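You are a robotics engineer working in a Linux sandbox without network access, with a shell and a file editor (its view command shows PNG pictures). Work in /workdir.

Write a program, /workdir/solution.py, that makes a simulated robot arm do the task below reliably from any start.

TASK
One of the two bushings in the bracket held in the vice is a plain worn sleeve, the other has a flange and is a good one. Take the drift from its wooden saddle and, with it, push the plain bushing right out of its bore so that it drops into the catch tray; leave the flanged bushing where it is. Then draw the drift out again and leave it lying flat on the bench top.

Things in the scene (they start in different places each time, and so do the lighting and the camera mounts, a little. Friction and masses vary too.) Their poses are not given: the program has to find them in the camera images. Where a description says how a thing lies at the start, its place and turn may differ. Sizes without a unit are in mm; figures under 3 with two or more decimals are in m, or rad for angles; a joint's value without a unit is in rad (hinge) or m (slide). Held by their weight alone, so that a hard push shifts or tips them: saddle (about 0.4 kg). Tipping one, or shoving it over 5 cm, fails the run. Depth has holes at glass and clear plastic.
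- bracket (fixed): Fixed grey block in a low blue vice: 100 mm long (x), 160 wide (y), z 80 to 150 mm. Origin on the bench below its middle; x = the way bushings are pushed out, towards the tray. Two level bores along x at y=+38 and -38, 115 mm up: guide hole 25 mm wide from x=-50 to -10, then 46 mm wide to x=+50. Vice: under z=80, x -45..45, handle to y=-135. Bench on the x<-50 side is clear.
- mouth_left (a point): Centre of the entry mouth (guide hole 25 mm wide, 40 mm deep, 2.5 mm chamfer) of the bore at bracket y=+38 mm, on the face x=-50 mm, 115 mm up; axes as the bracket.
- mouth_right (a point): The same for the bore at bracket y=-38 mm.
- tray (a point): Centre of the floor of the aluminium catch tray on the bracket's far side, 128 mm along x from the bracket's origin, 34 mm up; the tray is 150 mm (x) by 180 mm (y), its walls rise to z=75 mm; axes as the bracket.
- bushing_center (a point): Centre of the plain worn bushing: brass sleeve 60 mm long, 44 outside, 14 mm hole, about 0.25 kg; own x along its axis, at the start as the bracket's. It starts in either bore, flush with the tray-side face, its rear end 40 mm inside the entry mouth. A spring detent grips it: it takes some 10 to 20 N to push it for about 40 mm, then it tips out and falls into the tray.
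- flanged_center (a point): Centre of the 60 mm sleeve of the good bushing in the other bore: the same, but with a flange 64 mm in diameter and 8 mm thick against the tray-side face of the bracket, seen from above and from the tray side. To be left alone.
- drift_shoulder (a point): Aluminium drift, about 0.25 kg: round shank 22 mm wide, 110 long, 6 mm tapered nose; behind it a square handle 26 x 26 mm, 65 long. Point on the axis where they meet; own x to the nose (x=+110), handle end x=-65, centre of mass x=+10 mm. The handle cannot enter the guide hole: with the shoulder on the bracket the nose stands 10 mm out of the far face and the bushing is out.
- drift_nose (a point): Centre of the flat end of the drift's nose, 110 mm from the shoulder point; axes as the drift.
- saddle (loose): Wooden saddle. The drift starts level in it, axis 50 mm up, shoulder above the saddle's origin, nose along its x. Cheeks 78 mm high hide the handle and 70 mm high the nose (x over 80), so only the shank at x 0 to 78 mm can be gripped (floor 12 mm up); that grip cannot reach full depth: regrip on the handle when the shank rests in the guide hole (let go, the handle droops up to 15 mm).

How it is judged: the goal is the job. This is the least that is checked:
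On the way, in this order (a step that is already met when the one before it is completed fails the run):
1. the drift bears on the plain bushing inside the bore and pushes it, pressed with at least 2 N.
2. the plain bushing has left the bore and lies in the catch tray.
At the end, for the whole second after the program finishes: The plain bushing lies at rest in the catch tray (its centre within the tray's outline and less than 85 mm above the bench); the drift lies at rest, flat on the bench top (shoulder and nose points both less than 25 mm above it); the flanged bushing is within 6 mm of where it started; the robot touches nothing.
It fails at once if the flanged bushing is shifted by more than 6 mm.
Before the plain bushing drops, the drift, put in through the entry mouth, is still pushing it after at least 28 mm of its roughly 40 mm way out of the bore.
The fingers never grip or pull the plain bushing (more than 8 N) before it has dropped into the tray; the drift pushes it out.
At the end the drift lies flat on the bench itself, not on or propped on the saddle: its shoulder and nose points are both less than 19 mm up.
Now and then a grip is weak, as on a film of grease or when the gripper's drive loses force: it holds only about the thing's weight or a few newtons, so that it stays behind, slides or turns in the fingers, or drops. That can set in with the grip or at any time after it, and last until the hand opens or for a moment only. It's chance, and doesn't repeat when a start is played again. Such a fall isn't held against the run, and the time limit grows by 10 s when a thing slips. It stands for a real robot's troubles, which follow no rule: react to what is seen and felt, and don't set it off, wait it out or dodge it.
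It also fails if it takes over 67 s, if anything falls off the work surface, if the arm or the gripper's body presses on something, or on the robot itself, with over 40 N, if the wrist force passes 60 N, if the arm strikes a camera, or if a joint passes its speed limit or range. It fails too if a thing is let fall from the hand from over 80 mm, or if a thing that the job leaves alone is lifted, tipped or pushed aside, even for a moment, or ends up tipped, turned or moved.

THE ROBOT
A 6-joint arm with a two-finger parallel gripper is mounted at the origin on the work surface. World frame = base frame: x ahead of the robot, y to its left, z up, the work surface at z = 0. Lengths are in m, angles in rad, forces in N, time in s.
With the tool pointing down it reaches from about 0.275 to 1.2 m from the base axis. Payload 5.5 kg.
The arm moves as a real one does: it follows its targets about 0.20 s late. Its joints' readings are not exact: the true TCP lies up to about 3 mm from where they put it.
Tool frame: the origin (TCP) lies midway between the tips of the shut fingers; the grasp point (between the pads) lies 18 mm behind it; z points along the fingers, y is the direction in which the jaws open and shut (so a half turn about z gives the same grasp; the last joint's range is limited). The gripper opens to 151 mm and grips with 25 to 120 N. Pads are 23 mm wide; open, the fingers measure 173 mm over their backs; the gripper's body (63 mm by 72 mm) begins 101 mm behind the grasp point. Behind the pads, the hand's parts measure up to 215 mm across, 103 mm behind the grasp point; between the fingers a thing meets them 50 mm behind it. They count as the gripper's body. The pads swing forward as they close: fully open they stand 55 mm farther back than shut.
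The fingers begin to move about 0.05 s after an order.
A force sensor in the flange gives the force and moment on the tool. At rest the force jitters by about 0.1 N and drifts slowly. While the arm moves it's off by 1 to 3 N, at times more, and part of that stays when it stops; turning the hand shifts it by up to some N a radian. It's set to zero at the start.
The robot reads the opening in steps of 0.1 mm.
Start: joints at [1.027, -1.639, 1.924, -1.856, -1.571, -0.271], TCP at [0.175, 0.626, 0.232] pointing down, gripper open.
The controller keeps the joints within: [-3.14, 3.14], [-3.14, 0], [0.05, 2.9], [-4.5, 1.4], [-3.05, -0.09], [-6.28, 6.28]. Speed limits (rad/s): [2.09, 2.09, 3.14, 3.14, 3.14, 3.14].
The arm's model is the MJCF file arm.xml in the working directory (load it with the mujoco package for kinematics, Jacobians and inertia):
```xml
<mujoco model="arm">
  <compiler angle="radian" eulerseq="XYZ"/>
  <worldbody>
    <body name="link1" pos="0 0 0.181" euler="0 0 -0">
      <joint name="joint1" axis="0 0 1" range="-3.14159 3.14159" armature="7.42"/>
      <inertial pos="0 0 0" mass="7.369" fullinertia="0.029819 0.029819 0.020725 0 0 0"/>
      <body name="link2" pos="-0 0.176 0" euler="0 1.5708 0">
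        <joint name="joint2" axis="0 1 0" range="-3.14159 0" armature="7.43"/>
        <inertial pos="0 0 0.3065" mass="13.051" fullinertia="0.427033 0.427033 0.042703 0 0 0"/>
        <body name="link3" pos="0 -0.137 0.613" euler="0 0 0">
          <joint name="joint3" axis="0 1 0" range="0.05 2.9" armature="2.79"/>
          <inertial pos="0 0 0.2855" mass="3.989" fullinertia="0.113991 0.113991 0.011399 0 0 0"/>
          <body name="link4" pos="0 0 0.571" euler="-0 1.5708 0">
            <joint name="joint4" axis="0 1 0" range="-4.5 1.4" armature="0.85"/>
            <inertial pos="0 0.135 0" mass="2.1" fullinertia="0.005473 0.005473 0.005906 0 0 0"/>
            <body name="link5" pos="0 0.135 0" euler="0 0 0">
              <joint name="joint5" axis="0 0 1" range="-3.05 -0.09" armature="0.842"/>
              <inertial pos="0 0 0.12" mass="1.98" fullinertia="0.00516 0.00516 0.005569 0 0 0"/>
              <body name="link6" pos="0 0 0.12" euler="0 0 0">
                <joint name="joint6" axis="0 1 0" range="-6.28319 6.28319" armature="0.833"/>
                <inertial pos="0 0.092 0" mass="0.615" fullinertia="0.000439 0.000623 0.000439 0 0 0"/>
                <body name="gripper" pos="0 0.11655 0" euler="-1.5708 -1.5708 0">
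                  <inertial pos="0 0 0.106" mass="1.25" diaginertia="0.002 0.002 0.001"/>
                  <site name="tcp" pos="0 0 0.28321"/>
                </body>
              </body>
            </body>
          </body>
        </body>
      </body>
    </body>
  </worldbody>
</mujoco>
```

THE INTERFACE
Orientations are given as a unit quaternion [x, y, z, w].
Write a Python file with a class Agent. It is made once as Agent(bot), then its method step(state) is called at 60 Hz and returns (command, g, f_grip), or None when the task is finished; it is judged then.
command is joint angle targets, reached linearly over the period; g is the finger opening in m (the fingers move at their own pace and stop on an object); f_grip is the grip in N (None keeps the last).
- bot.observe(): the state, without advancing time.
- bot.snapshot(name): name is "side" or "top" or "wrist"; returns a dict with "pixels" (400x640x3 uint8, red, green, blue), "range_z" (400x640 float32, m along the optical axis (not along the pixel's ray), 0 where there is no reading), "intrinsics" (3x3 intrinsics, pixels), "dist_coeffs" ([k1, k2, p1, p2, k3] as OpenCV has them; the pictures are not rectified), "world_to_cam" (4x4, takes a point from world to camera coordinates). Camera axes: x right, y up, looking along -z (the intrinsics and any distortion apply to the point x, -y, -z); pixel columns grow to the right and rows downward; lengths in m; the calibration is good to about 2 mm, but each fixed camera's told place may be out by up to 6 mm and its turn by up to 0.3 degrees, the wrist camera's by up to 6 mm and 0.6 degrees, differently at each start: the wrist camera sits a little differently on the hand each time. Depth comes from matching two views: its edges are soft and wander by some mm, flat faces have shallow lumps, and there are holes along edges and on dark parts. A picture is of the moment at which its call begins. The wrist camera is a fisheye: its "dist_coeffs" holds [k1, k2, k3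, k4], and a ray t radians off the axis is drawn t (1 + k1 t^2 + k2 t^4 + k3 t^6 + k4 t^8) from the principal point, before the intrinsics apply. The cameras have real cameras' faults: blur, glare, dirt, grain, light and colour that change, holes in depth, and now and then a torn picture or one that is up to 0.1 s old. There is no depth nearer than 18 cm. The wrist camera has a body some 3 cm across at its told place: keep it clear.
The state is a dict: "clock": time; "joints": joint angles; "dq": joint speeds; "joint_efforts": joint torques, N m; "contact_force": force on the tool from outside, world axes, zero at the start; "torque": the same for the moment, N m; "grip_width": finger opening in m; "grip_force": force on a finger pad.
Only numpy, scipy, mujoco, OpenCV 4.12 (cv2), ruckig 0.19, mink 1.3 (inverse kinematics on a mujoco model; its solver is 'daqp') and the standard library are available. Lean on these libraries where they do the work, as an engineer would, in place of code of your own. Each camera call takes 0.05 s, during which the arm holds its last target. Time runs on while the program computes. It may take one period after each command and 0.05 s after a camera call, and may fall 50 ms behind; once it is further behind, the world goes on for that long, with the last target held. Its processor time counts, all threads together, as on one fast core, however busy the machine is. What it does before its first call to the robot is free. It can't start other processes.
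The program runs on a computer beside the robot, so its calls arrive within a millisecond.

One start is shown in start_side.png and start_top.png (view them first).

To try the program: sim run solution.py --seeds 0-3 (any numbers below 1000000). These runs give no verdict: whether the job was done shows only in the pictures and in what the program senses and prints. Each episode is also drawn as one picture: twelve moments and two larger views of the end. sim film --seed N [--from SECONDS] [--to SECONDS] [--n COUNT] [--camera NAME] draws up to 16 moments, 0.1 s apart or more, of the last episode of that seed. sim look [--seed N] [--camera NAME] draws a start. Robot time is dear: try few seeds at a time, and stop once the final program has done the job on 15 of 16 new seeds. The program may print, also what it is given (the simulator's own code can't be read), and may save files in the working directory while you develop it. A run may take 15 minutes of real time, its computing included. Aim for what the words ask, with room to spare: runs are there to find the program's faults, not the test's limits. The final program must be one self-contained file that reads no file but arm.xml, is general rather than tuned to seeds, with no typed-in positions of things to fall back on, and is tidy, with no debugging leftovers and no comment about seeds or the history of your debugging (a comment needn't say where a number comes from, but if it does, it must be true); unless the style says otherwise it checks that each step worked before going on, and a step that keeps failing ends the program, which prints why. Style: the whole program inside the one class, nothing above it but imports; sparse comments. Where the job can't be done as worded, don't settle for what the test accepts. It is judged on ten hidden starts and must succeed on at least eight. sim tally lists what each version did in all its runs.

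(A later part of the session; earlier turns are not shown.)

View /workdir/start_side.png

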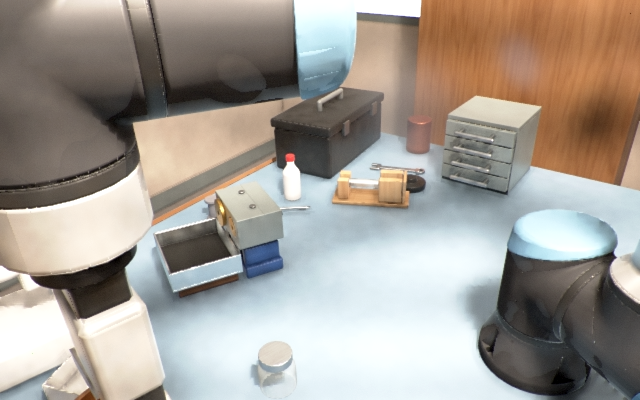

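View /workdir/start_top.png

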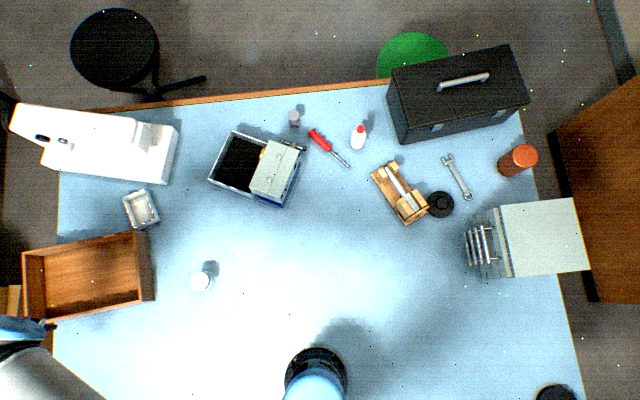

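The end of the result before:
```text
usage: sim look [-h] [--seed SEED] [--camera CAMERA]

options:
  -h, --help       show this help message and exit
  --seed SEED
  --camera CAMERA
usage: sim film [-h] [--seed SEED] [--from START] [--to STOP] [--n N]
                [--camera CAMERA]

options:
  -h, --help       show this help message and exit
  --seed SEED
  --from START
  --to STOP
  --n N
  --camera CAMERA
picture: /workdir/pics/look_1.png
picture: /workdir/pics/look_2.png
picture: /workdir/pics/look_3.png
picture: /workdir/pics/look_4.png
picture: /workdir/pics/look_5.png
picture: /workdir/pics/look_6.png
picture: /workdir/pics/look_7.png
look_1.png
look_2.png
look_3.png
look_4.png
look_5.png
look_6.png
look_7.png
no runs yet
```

```bash
cd /workdir; python -c "
import cv2,numpy as np
I=[cv2.imread(f'pics/look_{i}.png') for i in range(1,8)]
print([i.shape for i in I])
cv2.imwrite('m.png',np.vstack([np.hstack(I[i:i+2]) for i in (0,2,4)]))"
```

View /workdir/m.png

View /workdir/pics/look_7.png

```text
[(400, 640, 3), (400, 640, 3), (400, 640, 3), (400, 640, 3), (400, 640, 3), (400, 640, 3), (400, 640, 3)]
```

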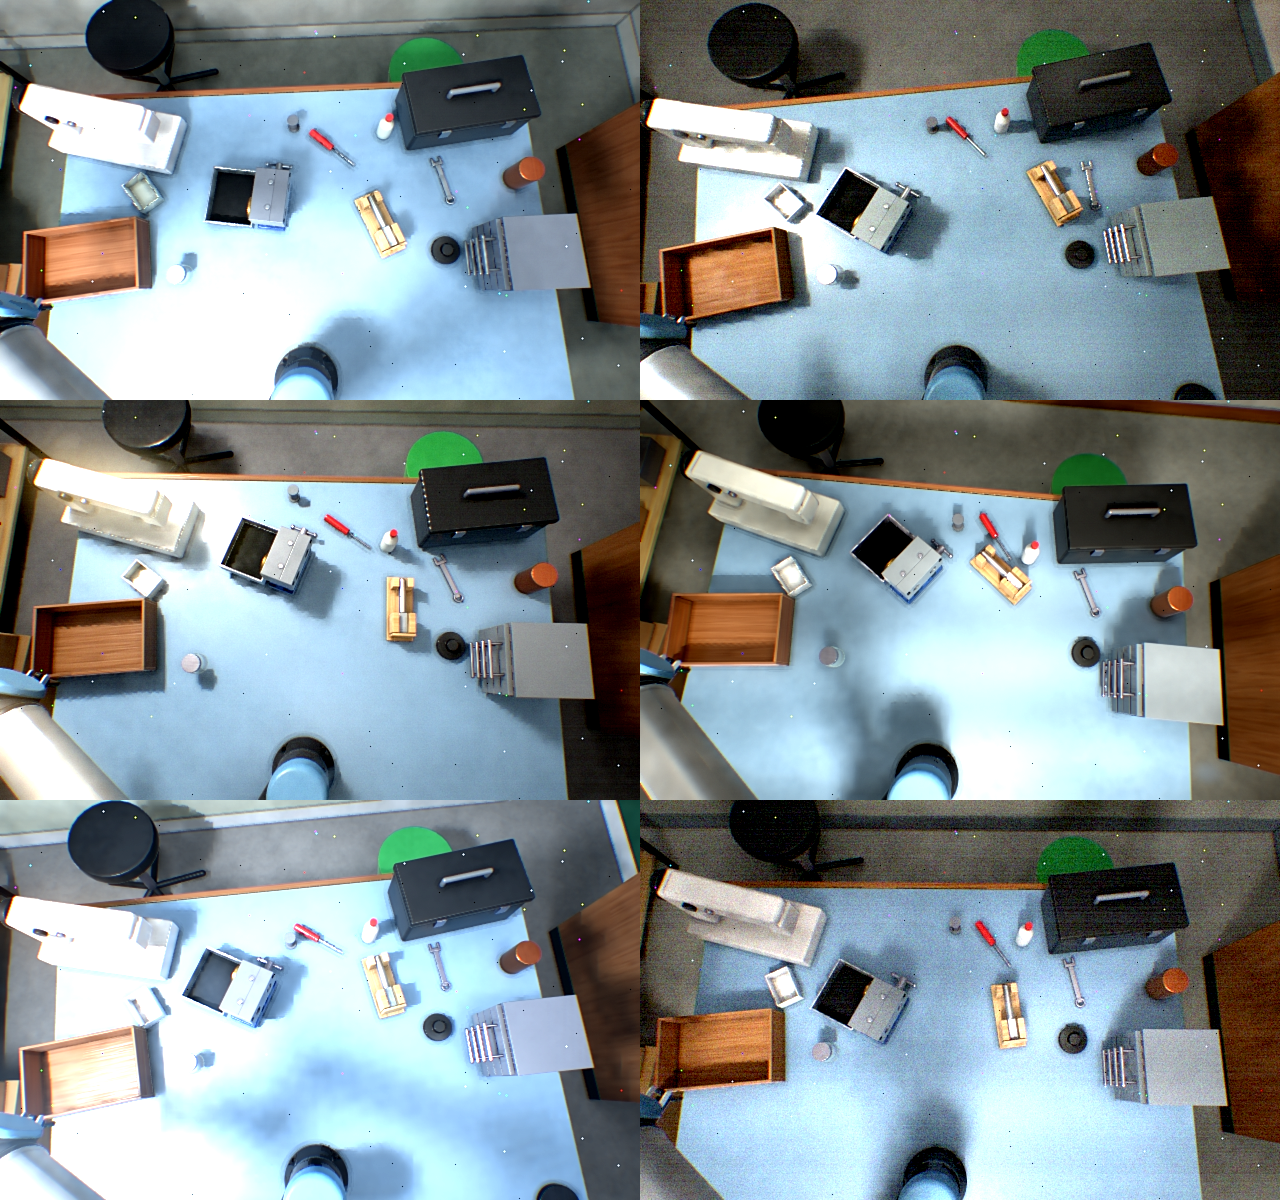

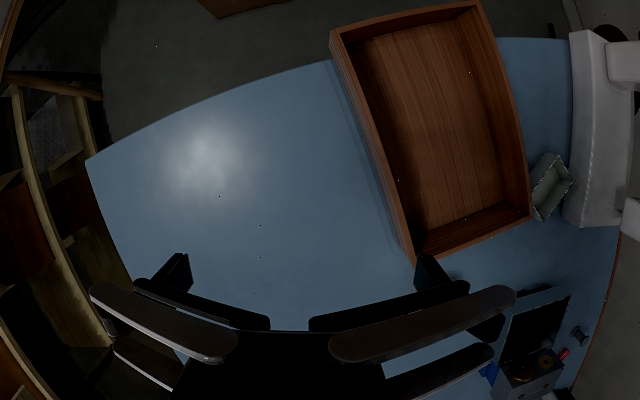

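```bash
cd /workdir; mkdir -p data; cat > grab.py <<'E'
import pickle,time,os
class Agent:
    def __init__(s,bot): s.bot=bot
    def step(s,st):
        d={'st':st}
        for n in ('top','side','wrist'):
            d[n]=[s.bot.snapshot(n) for _ in range(3)]
        k=len(os.listdir('data'))
        pickle.dump(d,open(f'data/g{time.time():.3f}.pk','wb'))
        print(st, os.getcwd())
        return None
E
time sim run grab.py --seeds 0-7; ls data pics
```

```text
seed 0: ran (1.75 s)
  peaks (forces smoothed over 0.04 s; joint_speed as a share of its limit): {'wrist_N': 0.04, 'joint_speed': 0.0}
  printed:
    {'clock': 0.0, 'joints': array([ 1.02698812, -1.63870635,  1.92422286, -1.85629568, -1.5708001 ,
           -0.27103102]), 'dq': array([ 8.45380923e-04, -5.21922285e-04, -2.54569713e-03,  9.05653653e-06,
           -2.28647695e-03,  2.31597489e-04]), 'joint_efforts': array([ 1.78729892e-03, -4.02235515e+01, -4.72168966e+01, -4.52250864e+00,
           -4.57948148e-03,  1.43768772e-03]), 'contact_force': array([0., 0., 0.]), 'torque': array([-5.54962279e-05, -7.80849656e-04,  4.72344078e-04]), 'grip_force': 0.0, 'grip_width': 0.150849} /workdir
seed 1: ran (1.75 s)
  peaks (forces smoothed over 0.04 s; joint_speed as a share of its limit): {'wrist_N': 0.04, 'joint_speed': 0.0}
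  printed:
    {'clock': 0.0, 'joints': array([ 1.02700258, -1.63869309,  1.92420269, -1.85631007, -1.57079602,
           -0.27099278]), 'dq': array([-0.00027713,  0.00026937, -0.00230628,  0.00061708,  0.00083713,
            0.00164795]), 'joint_efforts': array([ 2.56879414e-03, -4.02282772e+01, -4.72151130e+01, -4.52197345e+00,
           -5.97155758e-04,  3.35213728e-03]), 'contact_force': array([0., 0., 0.]), 'torque': array([0.00905049, 0.00603331, 0.00341032]), 'grip_force': 0.0, 'grip_width': 0.150849} /workdir
seed 2: ran (1.75 s)
  peaks (forces smoothed over 0.04 s; joint_speed as a share of its limit): {'wrist_N': 0.04, 'joint_speed': 0.0}
  printed:
    {'clock': 0.0, 'joints': array([ 1.02702204, -1.6386926 ,  1.92421199, -1.85629703, -1.57081175,
           -0.27098118]), 'dq': array([-4.79556641e-04, -7.44102012e-04,  1.12111154e-04,  1.27030801e-03,
            5.05891205e-05, -9.61983703e-04]), 'joint_efforts': array([ 1.80024520e-03, -4.02314538e+01, -4.72170374e+01, -4.52258048e+00,
           -4.25247911e-03, -2.59976465e-03]), 'contact_force': array([0., 0., 0.]), 'torque': array([-0.00013894,  0.00131484,  0.00099151]), 'grip_force': 0.0, 'grip_width': 0.150849} /workdir
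seed 3: ran (1.75 s)
  peaks (forces smoothed over 0.04 s; joint_speed as a share of its limit): {'wrist_N': 0.04, 'joint_speed': 0.0}
  printed:
    {'clock': 0.0, 'joints': array([ 1.02700802, -1.6386952 ,  1.92419755, -1.85629867, -1.57077655,
           -0.2710004 ]), 'dq': array([-0.00074688,  0.00079427, -0.00074249,  0.00159343, -0.00125366,
           -0.00058079]), 'joint_efforts': array([-1.21600834e-03, -4.02367910e+01, -4.72178493e+01, -4.51853738e+00,
           -2.55188853e-03, -5.20635832e-04]), 'contact_force': array([0., 0., 0.]), 'torque': array([-0.00712495,  0.00111596,  0.00543153]), 'grip_force': 0.0, 'grip_width': 0.150849} /workdir
seed 4: ran (1.75 s)
  peaks (forces smoothed over 0.04 s; joint_speed as a share of its limit): {'wrist_N': 0.04, 'joint_speed': 0.0}
  printed:
    {'clock': 0.0, 'joints': array([ 1.02700599, -1.63869249,  1.92420791, -1.85628708, -1.570793  ,
           -0.27100138]), 'dq': array([-1.43746164e-04,  3.67608864e-04, -1.38184654e-03, -3.99285146e-05,
           -1.68219364e-03,  6.17723192e-04]), 'joint_efforts': array([ 1.17175709e-03, -4.02342500e+01, -4.72178655e+01, -4.52115136e+00,
           -7.47539509e-03, -1.97590719e-03]), 'contact_force': array([0., 0., 0.]), 'torque': array([ 0.00126391, -0.00236393,  0.01106205]), 'grip_force': 0.0, 'grip_width': 0.150849} /workdir
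seed 5: ran (1.75 s)
  peaks (forces smoothed over 0.04 s; joint_speed as a share of its limit): {'wrist_N': 0.04, 'joint_speed': 0.0}
  printed:
    {'clock': 0.0, 'joints': array([ 1.02700911, -1.63870782,  1.92420415, -1.85632072, -1.57079025,
           -0.27101955]), 'dq': array([ 0.00047475,  0.00169636, -0.00171151, -0.00076417, -0.0004327 ,
            0.00020608]), 'joint_efforts': array([ 1.52822400e-03, -4.02408550e+01, -4.72214751e+01, -4.51949034e+00,
           -8.44263424e-03,  1.67395818e-03]), 'contact_force': array([0., 0., 0.]), 'torque': array([-0.01064601, -0.00374432, -0.00090825]), 'grip_force': 0.0, 'grip_width': 0.150849} /workdir
seed 6: ran (1.75 s)
  peaks (forces smoothed over 0.04 s; joint_speed as a share of its limit): {'wrist_N': 0.04, 'joint_speed': 0.0}
  printed:
    {'clock': 0.0, 'joints': array([ 1.02698682, -1.63871019,  1.92420363, -1.85630488, -1.57081655,
           -0.27098367]), 'dq': array([-0.00084386,  0.00138274, -0.00080055, -0.0001681 , -0.00145302,
            0.00073882]), 'joint_efforts': array([ 5.11346474e-05, -4.02346304e+01, -4.72172759e+01, -4.51777415e+00,
           -8.03517714e-04,  1.60764006e-03]), 'contact_force': array([0., 0., 0.]), 'torque': array([ 0.00131677, -0.00712448,  0.00491259]), 'grip_force': 0.0, 'grip_width': 0.150849} /workdir
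seed 7: ran (1.75 s)
  peaks (forces smoothed over 0.04 s; joint_speed as a share of its limit): {'wrist_N': 0.04, 'joint_speed': 0.0}
  printed:
    {'clock': 0.0, 'joints': array([ 1.02699212, -1.63869199,  1.92420054, -1.85632628, -1.57079288,
           -0.27101487]), 'dq': array([-6.13631562e-04,  4.45429133e-05, -8.34368843e-04,  8.30823623e-04,
            4.12994853e-04, -7.06701527e-04]), 'joint_efforts': array([ 1.07818068e-03, -4.02305672e+01, -4.72201969e+01, -4.51433730e+00,
           -7.01384777e-03, -5.01558359e-03]), 'contact_force': array([0., 0., 0.]), 'torque': array([ 0.00839566, -0.00292637, -0.00775175]), 'grip_force': 0.0, 'grip_width': 0.150849} /workdir
8 run
data:
g1799213638.293.pk
g1799213638.316.pk
g1799213639.223.pk
g1799213639.242.pk
g1799213645.543.pk
g1799213645.646.pk
g1799213646.378.pk
g1799213647.424.pk

pics:
look_1.png
look_2.png
look_3.png
look_4.png
look_5.png
look_6.png
look_7.png

real	0m16.561s
user	0m0.030s
sys	0m0.004s
```

```bash
cd /workdir; cat > dev.py <<'E'
import numpy as np,cv2,pickle,glob,mujoco
np.set_printoptions(precision=4,suppress=True,linewidth=160)
m=mujoco.MjModel.from_xml_path('arm.xml');md=mujoco.MjData(m)
def fk(q):
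    md.qpos[:]=q;mujoco.mj_kinematics(m,md);T=np.eye(4);T[:3,:3]=md.site_xmat[0].reshape(3,3);T[:3,3]=md.site_xpos[0];return T
def cloud(s):
    u,v=np.meshgrid(np.arange(640.),np.arange(400.));p=np.stack([u,v],-1).reshape(-1,1,2)
    K=np.array(s['intrinsics']);D=np.array(s['dist_coeffs'])
    n=(cv2.fisheye.undistortPoints(p,K,D) if len(D)==4 else cv2.undistortPoints(p,K,D)).reshape(400,640,2)
    z=s['range_z'];P=np.stack([n[...,0]*z,-n[...,1]*z,-z],-1);C=np.linalg.inv(s['world_to_cam'])
    return P@C[:3,:3].T+C[:3,3],z>0
E
python -c "
from dev import *
F=sorted(glob.glob('data/g*'))
o=[]
for f in F:
    d=pickle.load(open(f,'rb'))
    for n in ('top','side','wrist'):
        s=d[n][0];C=np.linalg.inv(s['world_to_cam'])
        if n=='wrist': C=np.linalg.inv(fk(d['st']['joints']))@C
        if f in F[:2]: print(n,s['intrinsics'],s['dist_coeffs'],C,sep='\n')
        else: print(n,C[:3,3])
    P,ok=cloud(d['top'][0]);h=cv2.applyColorMap(np.clip((P[...,2]+.02)/.2*255,0,255).astype('u1'),cv2.COLORMAP_TURBO);h[~ok]=0
    o.append(np.hstack([cv2.resize(x[80:280,160:480],None,fx=2,fy=2,interpolation=0) for x in (d['top'][0]['pixels'][...,::-1],h)]))
print(fk(d['st']['joints']))
cv2.imwrite('m.png',np.vstack(o[:4]))
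"
```

View /workdir/m.png

```text
top
[[380.1   0.  319.6]
 [  0.  380.1 202.3]
 [  0.    0.    1. ]]
[0. 0. 0. 0. 0.]
[[-0.1072  0.9724 -0.2072  0.2833]
 [-0.9942 -0.1043  0.0246 -0.0384]
 [ 0.0023  0.2086  0.978   1.2378]
 [ 0.      0.      0.      1.    ]]
side
[[507.3333   0.     325.7222]
 [  0.     507.3333 213.2778]
 [  0.       0.       1.    ]]
[-0.0193  0.      0.      0.      0.    ]
[[-0.7829  0.317  -0.5354 -0.1048]
 [-0.6222 -0.3947  0.6761  0.7395]
 [ 0.0031  0.8624  0.5062  0.6992]
 [ 0.      0.      0.      1.    ]]
wrist
[[298.812   0.    320.804]
 [  0.    298.972 220.928]
 [  0.      0.      1.   ]]
[-0.026   0.0092 -0.009   0.0022]
[[-0.0006  0.9423  0.3348  0.0909]
 [ 1.      0.0009 -0.0006  0.0099]
 [-0.0009  0.3348 -0.9423 -0.2225]
 [ 0.      0.      0.      1.    ]]
top
[[380.1   0.  319.6]
 [  0.  380.1 202.3]
 [  0.    0.    1. ]]
[0. 0. 0. 0. 0.]
[[ 0.0231  0.9839 -0.1774  0.2963]
 [-0.9997  0.0216 -0.0102 -0.0552]
 [-0.0062  0.1776  0.9841  1.2388]
 [ 0.      0.      0.      1.    ]]
side
[[507.3333   0.     325.7222]
 [  0.     507.3333 213.2778]
 [  0.       0.       1.    ]]
[-0.0193  0.      0.      0.      0.    ]
[[-0.7887  0.298  -0.5378 -0.1211]
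 [-0.6147 -0.3666  0.6984  0.7451]
 [ 0.011   0.8814  0.4723  0.6638]
 [ 0.      0.      0.      1.    ]]
wrist
[[298.812   0.    320.804]
 [  0.    298.972 220.928]
 [  0.      0.      1.   ]]
[-0.026   0.0092 -0.009   0.0022]
[[-0.0006  0.9423  0.3348  0.0909]
 [ 1.      0.0009 -0.0007  0.01  ]
 [-0.0009  0.3348 -0.9423 -0.2224]
 [ 0.      0.      0.      1.    ]]
top [ 0.2894 -0.0659  1.2115]
side [-0.1007  0.7212  0.6631]
wrist [ 0.0909  0.0099 -0.2225]
top [ 0.2719 -0.0554  1.2325]
side [-0.1011  0.7356  0.6775]
wrist [ 0.0909  0.0099 -0.2224]
top [ 0.2729 -0.0685  1.2359]
side [-0.0855  0.7084  0.692 ]
wrist [ 0.0909  0.0099 -0.2225]
top [ 0.2818 -0.0435  1.2236]
side [-0.1181  0.7323  0.6829]
wrist [ 0.0909  0.0099 -0.2224]
top [ 0.309  -0.0695  1.226 ]
side [-0.1005  0.7218  0.6763]
wrist [ 0.0909  0.0099 -0.2224]
top [ 0.2687 -0.0648  1.2165]
side [-0.1191  0.717   0.6835]
wrist [ 0.0909  0.0099 -0.2224]
[[ 0.2694  0.963   0.      0.1751]
 [ 0.963  -0.2694  0.      0.626 ]
 [ 0.      0.     -1.      0.232 ]
 [ 0.      0.      0.      1.    ]]
```

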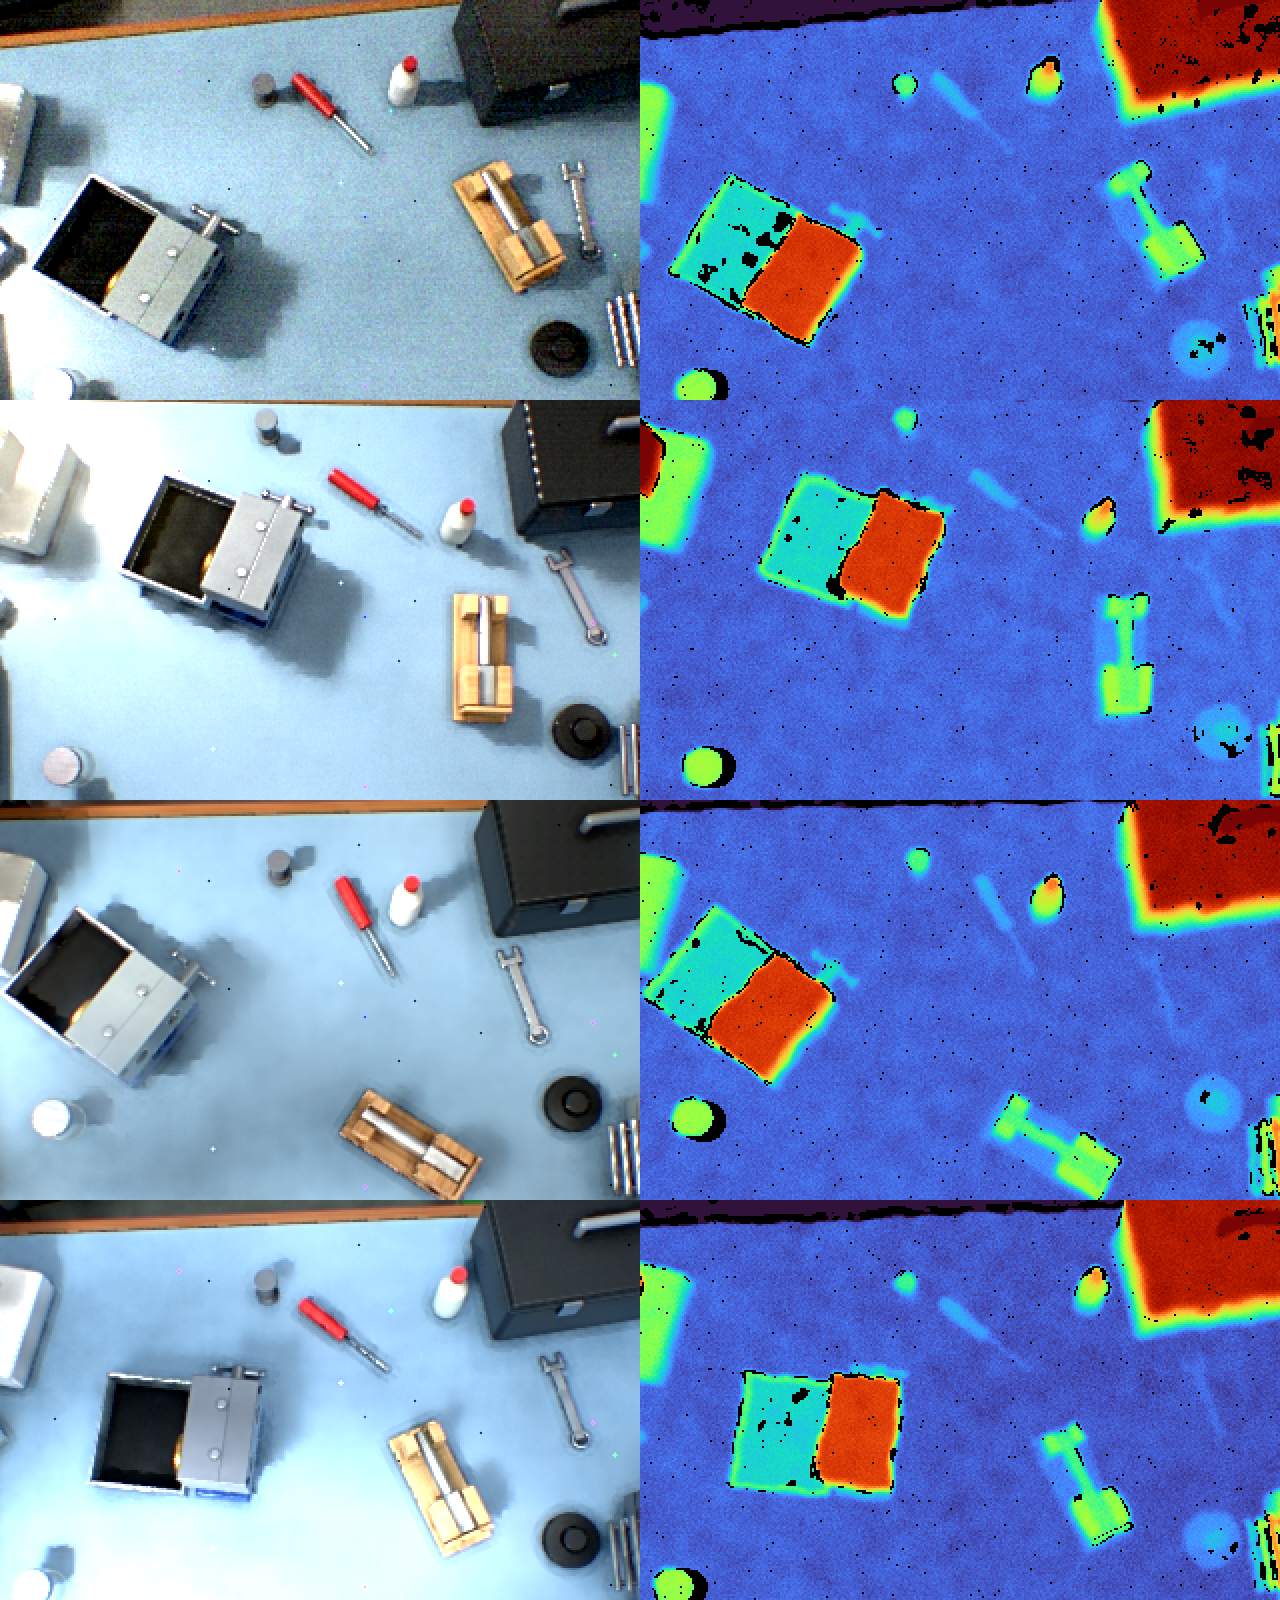

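```bash
cd /workdir; cat > t1.py <<'E'
from dev import *
import time
from scipy import ndimage
CELL=.004;X0=np.array([0.,-.8]);N=(300,400)
def hmap(P):
    ij=np.round((P[:,:2]-X0)/CELL).astype(int);k=(ij>=0).all(1)&(ij<N).all(1)
    H=np.full(N,-1,'f4');np.maximum.at(H,tuple(ij[k].T),P[k,2])
    return np.where(H>-1,H,cv2.medianBlur(H,3))
def match(H,parts,tol=.014):
    r=int(max(np.hypot(max(abs(p[0]),abs(p[1])),max(abs(p[2]),abs(p[3]))) for p in parts)/CELL)+1
    gx,gy=np.mgrid[-r:r+1,-r:r+1]*CELL
    best=(-1,)
    L=[((H>p[4])&(H<p[5])).astype('f4') for p in parts]
    for a in np.radians(np.arange(0,360,6)):
        x=np.cos(a)*gx+np.sin(a)*gy;y=-np.sin(a)*gx+np.cos(a)*gy;S=0
        for p,l in zip(parts,L):
            k=((x>p[0])&(x<p[1])&(abs(y)>=p[2])&(abs(y)<p[3])).astype('f4')
            S=S+cv2.filter2D(l,-1,k/k.sum())
        i=np.unravel_index(S.argmax(),S.shape)
        if S[i]>best[0]:best=(S[i],X0+np.array(i)*CELL,a)
    return best[0]/len(parts),best[1],np.degrees(best[2])
BR=[(-.05,.05,0,.08,.135,.165),(.07,.19,0,.075,.02,.05),(-.09,-.06,0,.08,-.02,.09),(-.05,.05,.085,.11,-2,.09)]
SA=[(-.065,0,0,.03,.052,.095),(0,.08,0,.01,.04,.075),(.08,.11,0,.025,.045,.085),(.01,.07,.02,.05,-2,.03)]
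if __name__=='__main__':
  o=[]
  for f in sorted(glob.glob('data/g*')):
    d=pickle.load(open(f,'rb'));P,ok=cloud(d['top'][0]);t=time.process_time();H=hmap(P[ok])
    b=match(H,BR);s=match(H,SA);print(b,s,time.process_time()-t)
    Q=P[ok];Q=Q[(abs(Q[:,2])<.02)&(Q[:,0]>.2)&(Q[:,0]<.8)&(abs(Q[:,1])<.4)]
    print('   plane',np.linalg.lstsq(np.c_[Q[:,:2]-[.55,0],np.ones(len(Q))],Q[:,2])[0])
    o.append(cv2.applyColorMap(np.clip((H+.02)/.35*255,0,255).astype('u1'),cv2.COLORMAP_TURBO)[::-1,::-1])
  cv2.imwrite('m.png',np.vstack([np.hstack(o[:4]),np.hstack(o[4:])]))
E
python t1.py
```

View /workdir/m.png

```text
(np.float32(0.934726), array([0.5  , 0.172]), np.float64(54.0)) (np.float32(0.954844), array([ 0.524, -0.384]), np.float64(18.0)) 2.911559789
   plane [ 0.0036 -0.0002  0.0033]
(np.float32(0.9492054), array([0.636, 0.064]), np.float64(66.0)) (np.float32(0.98820066), array([ 0.484, -0.304]), np.float64(0.0)) 2.906399139
   plane [ 0.0005 -0.0042  0.0042]
(np.float32(0.9259548), array([0.572, 0.208]), np.float64(54.0)) (np.float32(0.9927686), array([ 0.364, -0.228]), np.float64(59.99999999999999)) 2.8066514290000004
   plane [0.0006 0.0014 0.0034]
(np.float32(0.9571474), array([0.54 , 0.096]), np.float64(84.0)) (np.float32(0.97283316), array([ 0.444, -0.256]), np.float64(24.000000000000004)) 2.820822069
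   plane [-0.0004  0.0046  0.0009]
(np.float32(0.9133735), array([0.616, 0.104]), np.float64(54.0)) (np.float32(0.9104943), array([ 0.636, -0.192]), np.float64(48.00000000000001)) 2.7506091
   plane [ 0.0037 -0.0005 -0.0078]
(np.float32(0.95007706), array([0.564, 0.144]), np.float64(59.99999999999999)) (np.float32(0.9748296), array([ 0.544, -0.28 ]), np.float64(6.000000000000001)) 2.7412817190000016
   plane [ 0.0023 -0.0002  0.0005]
(np.float32(0.94049156), array([0.496, 0.172]), np.float64(66.0)) (np.float32(0.9811422), array([ 0.484, -0.228]), np.float64(6.000000000000001)) 2.7395458690000005
   plane [ 0.0023 -0.0043  0.0009]
(np.float32(0.9211816), array([0.52 , 0.152]), np.float64(59.99999999999999)) (np.float32(0.96526474), array([ 0.392, -0.312]), np.float64(42.0)) 2.834633958999998
   plane [ 0.0046 -0.0025 -0.0007]
```

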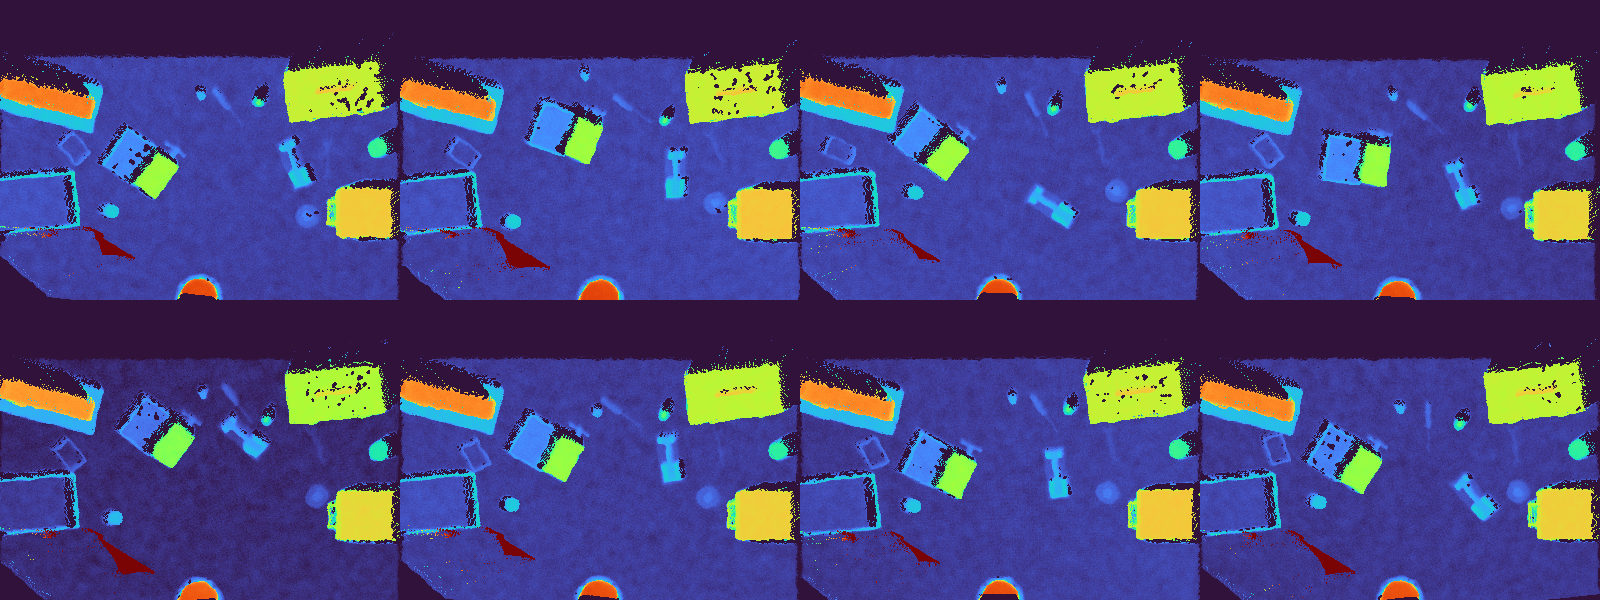

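```bash
cd /workdir; cat > ex.py <<'E'
import pickle,time
import cv2, mink, mujoco, numpy as np, ruckig
from scipy.spatial.transform import Rotation
class Agent:
    DT=1/60
    BR=[(-.05,.05,0,.08,.135,.165),(.07,.19,0,.075,.02,.05),(-.09,-.06,0,.08,-.02,.09),(-.05,.05,.085,.11,-2,.09)]
    SA=[(0,.08,0,.01,.04,.075),(-.065,0,0,.03,.052,.095),(.08,.11,0,.025,.045,.085),(.01,.07,.02,.05,-2,.03)]
    def __init__(s,bot):
        s.bot=bot;s.model=mujoco.MjModel.from_xml_path('arm.xml');s.cfg=mink.Configuration(s.model)
        s.task=mink.FrameTask('tcp','site',1.,.3);s.otg=ruckig.Ruckig(5,s.DT);s.inp=ruckig.InputParameter(5);s.out=ruckig.OutputParameter(5)
        s.inp.synchronization=ruckig.Synchronization.Phase
        s.job=s.run();s.g=.06;s.f=60;s.log=[];s.shots=[];s.rays={}
    def step(s,st):
        s.st=st
        try: next(s.job)
        except StopIteration:
            pickle.dump((s.log,s.shots),open(f'data/e{time.time():.3f}.pk','wb'));return None
        p=s.pose;R=Rotation.from_euler('ZYX',[p[3],p[4],np.pi]).as_matrix()
        s.task.set_target(mink.SE3.from_rotation_and_translation(mink.SO3.from_matrix(R),p[:3]))
        for _ in range(2): s.cfg.integrate_inplace(mink.solve_ik(s.cfg,[s.task],1.,'daqp',1e-9),1.)
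        s.log.append((st,p.copy(),s.cfg.q.copy()))
        return s.cfg.q.copy(),s.g,s.f
    def move(s,goal,v=.5,settle=.45):
        s.inp.current_position=list(s.pose);s.inp.current_velocity=[0]*5;s.inp.current_acceleration=[0]*5
        s.inp.target_position=list(goal);s.inp.max_velocity=[v]*3+[1.5]*2;s.inp.max_acceleration=[1.5]*3+[4]*2;s.inp.max_jerk=[10]*3+[30]*2
        while True:
            r=s.otg.update(s.inp,s.out);s.out.pass_to_input(s.inp);s.pose=np.array(s.out.new_position);yield
            if r!=ruckig.Result.Working:break
        yield from s.wait(settle)
    def wait(s,t):
        for _ in range(round(t/s.DT)): yield
    def snap(s,tag,names=('wrist','wrist')):
        for n in names: s.shots.append((tag,n,s.bot.snapshot(n),s.bot.observe(),s.pose.copy()))
    def cloud(s,n):
        q=s.bot.snapshot(n);s.shots.append(('start',n,q,s.st,s.pose.copy()));K=q['intrinsics'];u,v=np.meshgrid(np.arange(640.),np.arange(400.));z=q['range_z']
        P=np.stack([(u-K[0,2])/K[0,0]*z,-(v-K[1,2])/K[1,1]*z,-z],-1)[z>0];C=np.linalg.inv(q['world_to_cam']);return P@C[:3,:3].T+C[:3,3]
    def match(s,H,parts):
        C=.004;X0=np.array([0,-.8])
        def samples(n):
            o=[]
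            for x0,x1,y0,y1,lo,hi in parts:
                for x in x0+(np.arange(n)+.5)/n*(x1-x0):
                    for y in y0+(np.arange(n//2)+.5)/(n//2)*(y1-y0): o+=[(x,y,lo,hi),(x,-y,lo,hi)]
            return np.array(o)
        def score(c,a,S):
            d=np.stack([np.cos(a)*S[:,0]-np.sin(a)*S[:,1],np.sin(a)*S[:,0]+np.cos(a)*S[:,1]],1)
            ij=np.round((c[:,None]+d-X0)/C).astype(int);h=H[ij[...,0].clip(0,299),ij[...,1].clip(0,399)]
            return ((h>S[:,2])&(h<S[:,3])).mean(1)
        m=(H>parts[0][4])&(H<parts[0][5]+.02);c=np.argwhere(m[::2,::2])*2*C+X0;S=samples(4);A=np.radians(np.arange(0,360,10))
        sc=np.array([score(c,a,S) for a in A]);i,j=np.unravel_index(sc.argmax(),sc.shape)
        c=c[j]+np.mgrid[-7:8,-7:8].reshape(2,-1).T*.002;A=A[i]+np.radians(np.arange(-10,10.1,1));S=samples(16)
        sc=np.array([score(c,a,S) for a in A]);w=np.exp((sc-sc.max())*200);w/=w.sum()
        return np.r_[w.sum(0)@c,(w.sum(1)@A+np.pi/2)%(2*np.pi)-np.pi/2],sc.max()
    def at(s,F,x,y,z,pitch=0):
        c,n=np.cos(F[2]),np.sin(F[2]);return np.array([F[0]+c*x-n*y,F[1]+n*x+c*y,z,F[2],pitch])
    def run(s):
        s.cfg.update(s.st['joints']);T=s.cfg.get_transform_frame_to_world('tcp','site').as_matrix()
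        s.pose=np.r_[T[:3,3],np.arctan2(T[1,0],T[0,0]),0]
        P=s.cloud('top');ij=np.round((P[:,:2]-[0,-.8])/.004).astype(int);k=(ij>=0).all(1)&(ij<(300,400)).all(1)
        H=np.full((300,400),-1,'f4');np.maximum.at(H,tuple(ij[k].T),P[k,2]);H=np.where(H>-1,H,cv2.medianBlur(H,3))
        B,a=s.match(H,s.BR);S,b=s.match(H,s.SA);print(B,a,S,b,s.bot.observe()['clock']);s.shots.append(('BS',None,(B,S),None,None))
        s.g=.1
        yield from s.move(s.at(B,-.06,0,.24));s.snap('over',('wrist','wrist','side','top'))
        yield from s.move(s.at(B,-.24,0,.2))
        yield from s.move(s.at(B,-.24,0,.11));s.snap('front')
        yield from s.move(s.at(B,-.24,0,.2),settle=0)
        s.g=.06
        yield from s.move(s.at(S,.0,0,.2),settle=0)
        yield from s.move(s.at(S,.0,0,.11));s.snap('sad')
        yield from s.move(s.at(S,.035,0,.11),settle=0)
        yield from s.move(s.at(S,.035,0,.044),.15);s.snap('sad2',('wrist','side'))
        s.g=0;yield from s.wait(.8);s.snap('grip')
        yield from s.move(s.at(S,.035,0,.15),.2);s.snap('lift',('wrist','wrist','side','top'))
        yield from s.move(s.at(B,-.2,0.038,.15),settle=0)
        yield from s.move(s.at(B,-.2,0.038,.105));s.snap('pre1')
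        yield from s.move(s.at(B,-.145,0.038,.105));s.snap('pre2',('wrist','wrist','side','top'))
E
sim run ex.py --seeds 0-2; ls data pics
```

```text
seed 0: ran (16.37 s, 0.25 s of it while the program computed)
  peaks (forces smoothed over 0.04 s; joint_speed as a share of its limit): {'wrist_N': 17.97, 'joint_speed': 0.58}
  printed:
    [0.56916866 0.20954276 0.90309076] 0.9375 [ 0.36310224 -0.22667704  0.99354057] 0.9931640625 0.25
seed 1: ran (17.07 s, 0.18 s of it while the program computed)
  peaks (forces smoothed over 0.04 s; joint_speed as a share of its limit): {'wrist_N': 20.6, 'joint_speed': 0.6}
  printed:
    [0.53895726 0.09564008 1.42583414] 0.9658203125 [ 0.4405999  -0.25606113  0.38846779] 0.978515625 0.2333
seed 2: ran (17.01 s, 0.28 s of it while the program computed)
  peaks (forces smoothed over 0.04 s; joint_speed as a share of its limit): {'wrist_N': 14.67, 'joint_speed': 0.61}
  printed:
    [0.49694613 0.17226153 0.94523935] 0.9443359375 [ 0.52365462 -0.38625023  0.36068442] 0.958984375 0.225
seed 0 drawn, picture: /workdir/pics/film_11_0.png
seed 1 drawn, picture: /workdir/pics/film_11_1.png
seed 2 drawn, picture: /workdir/pics/film_11_2.png
3 run
data:
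e1799213810.517.pk
e1799213810.864.pk
e1799213812.360.pk
g1799213638.293.pk
g1799213638.316.pk
g1799213639.223.pk
g1799213639.242.pk
g1799213645.543.pk
g1799213645.646.pk
g1799213646.378.pk
g1799213647.424.pk

pics:
film_11_0.png
film_11_1.png
film_11_2.png
look_1.png
look_2.png
look_3.png
look_4.png
look_5.png
look_6.png
look_7.png
```

```bash
cd /workdir; cat > v.py <<'E'
from dev import *
import sys
log,sh=pickle.load(open(sorted(glob.glob('data/e*'))[int(sys.argv[1])],'rb'))
o=[];seen=set()
for tag,n,s,st,p in sh:
    if n=='wrist' and tag not in seen and tag in sys.argv[2:]:
        seen.add(tag);P,ok=cloud(s);h=cv2.applyColorMap(np.clip((P[...,2]+.01)/.2*255,0,255).astype('u1'),cv2.COLORMAP_TURBO);h[~ok]=0
        o.append(np.hstack([s['pixels'][...,::-1],h]))
cv2.imwrite('m.png',np.vstack(o))
E
python v.py 0 lift pre1 pre2 grip; mv m.png m2.png; python v.py 0 over front sad sad2
```

View /workdir/m.png

View /workdir/m2.png

View /workdir/pics/film_11_0.png

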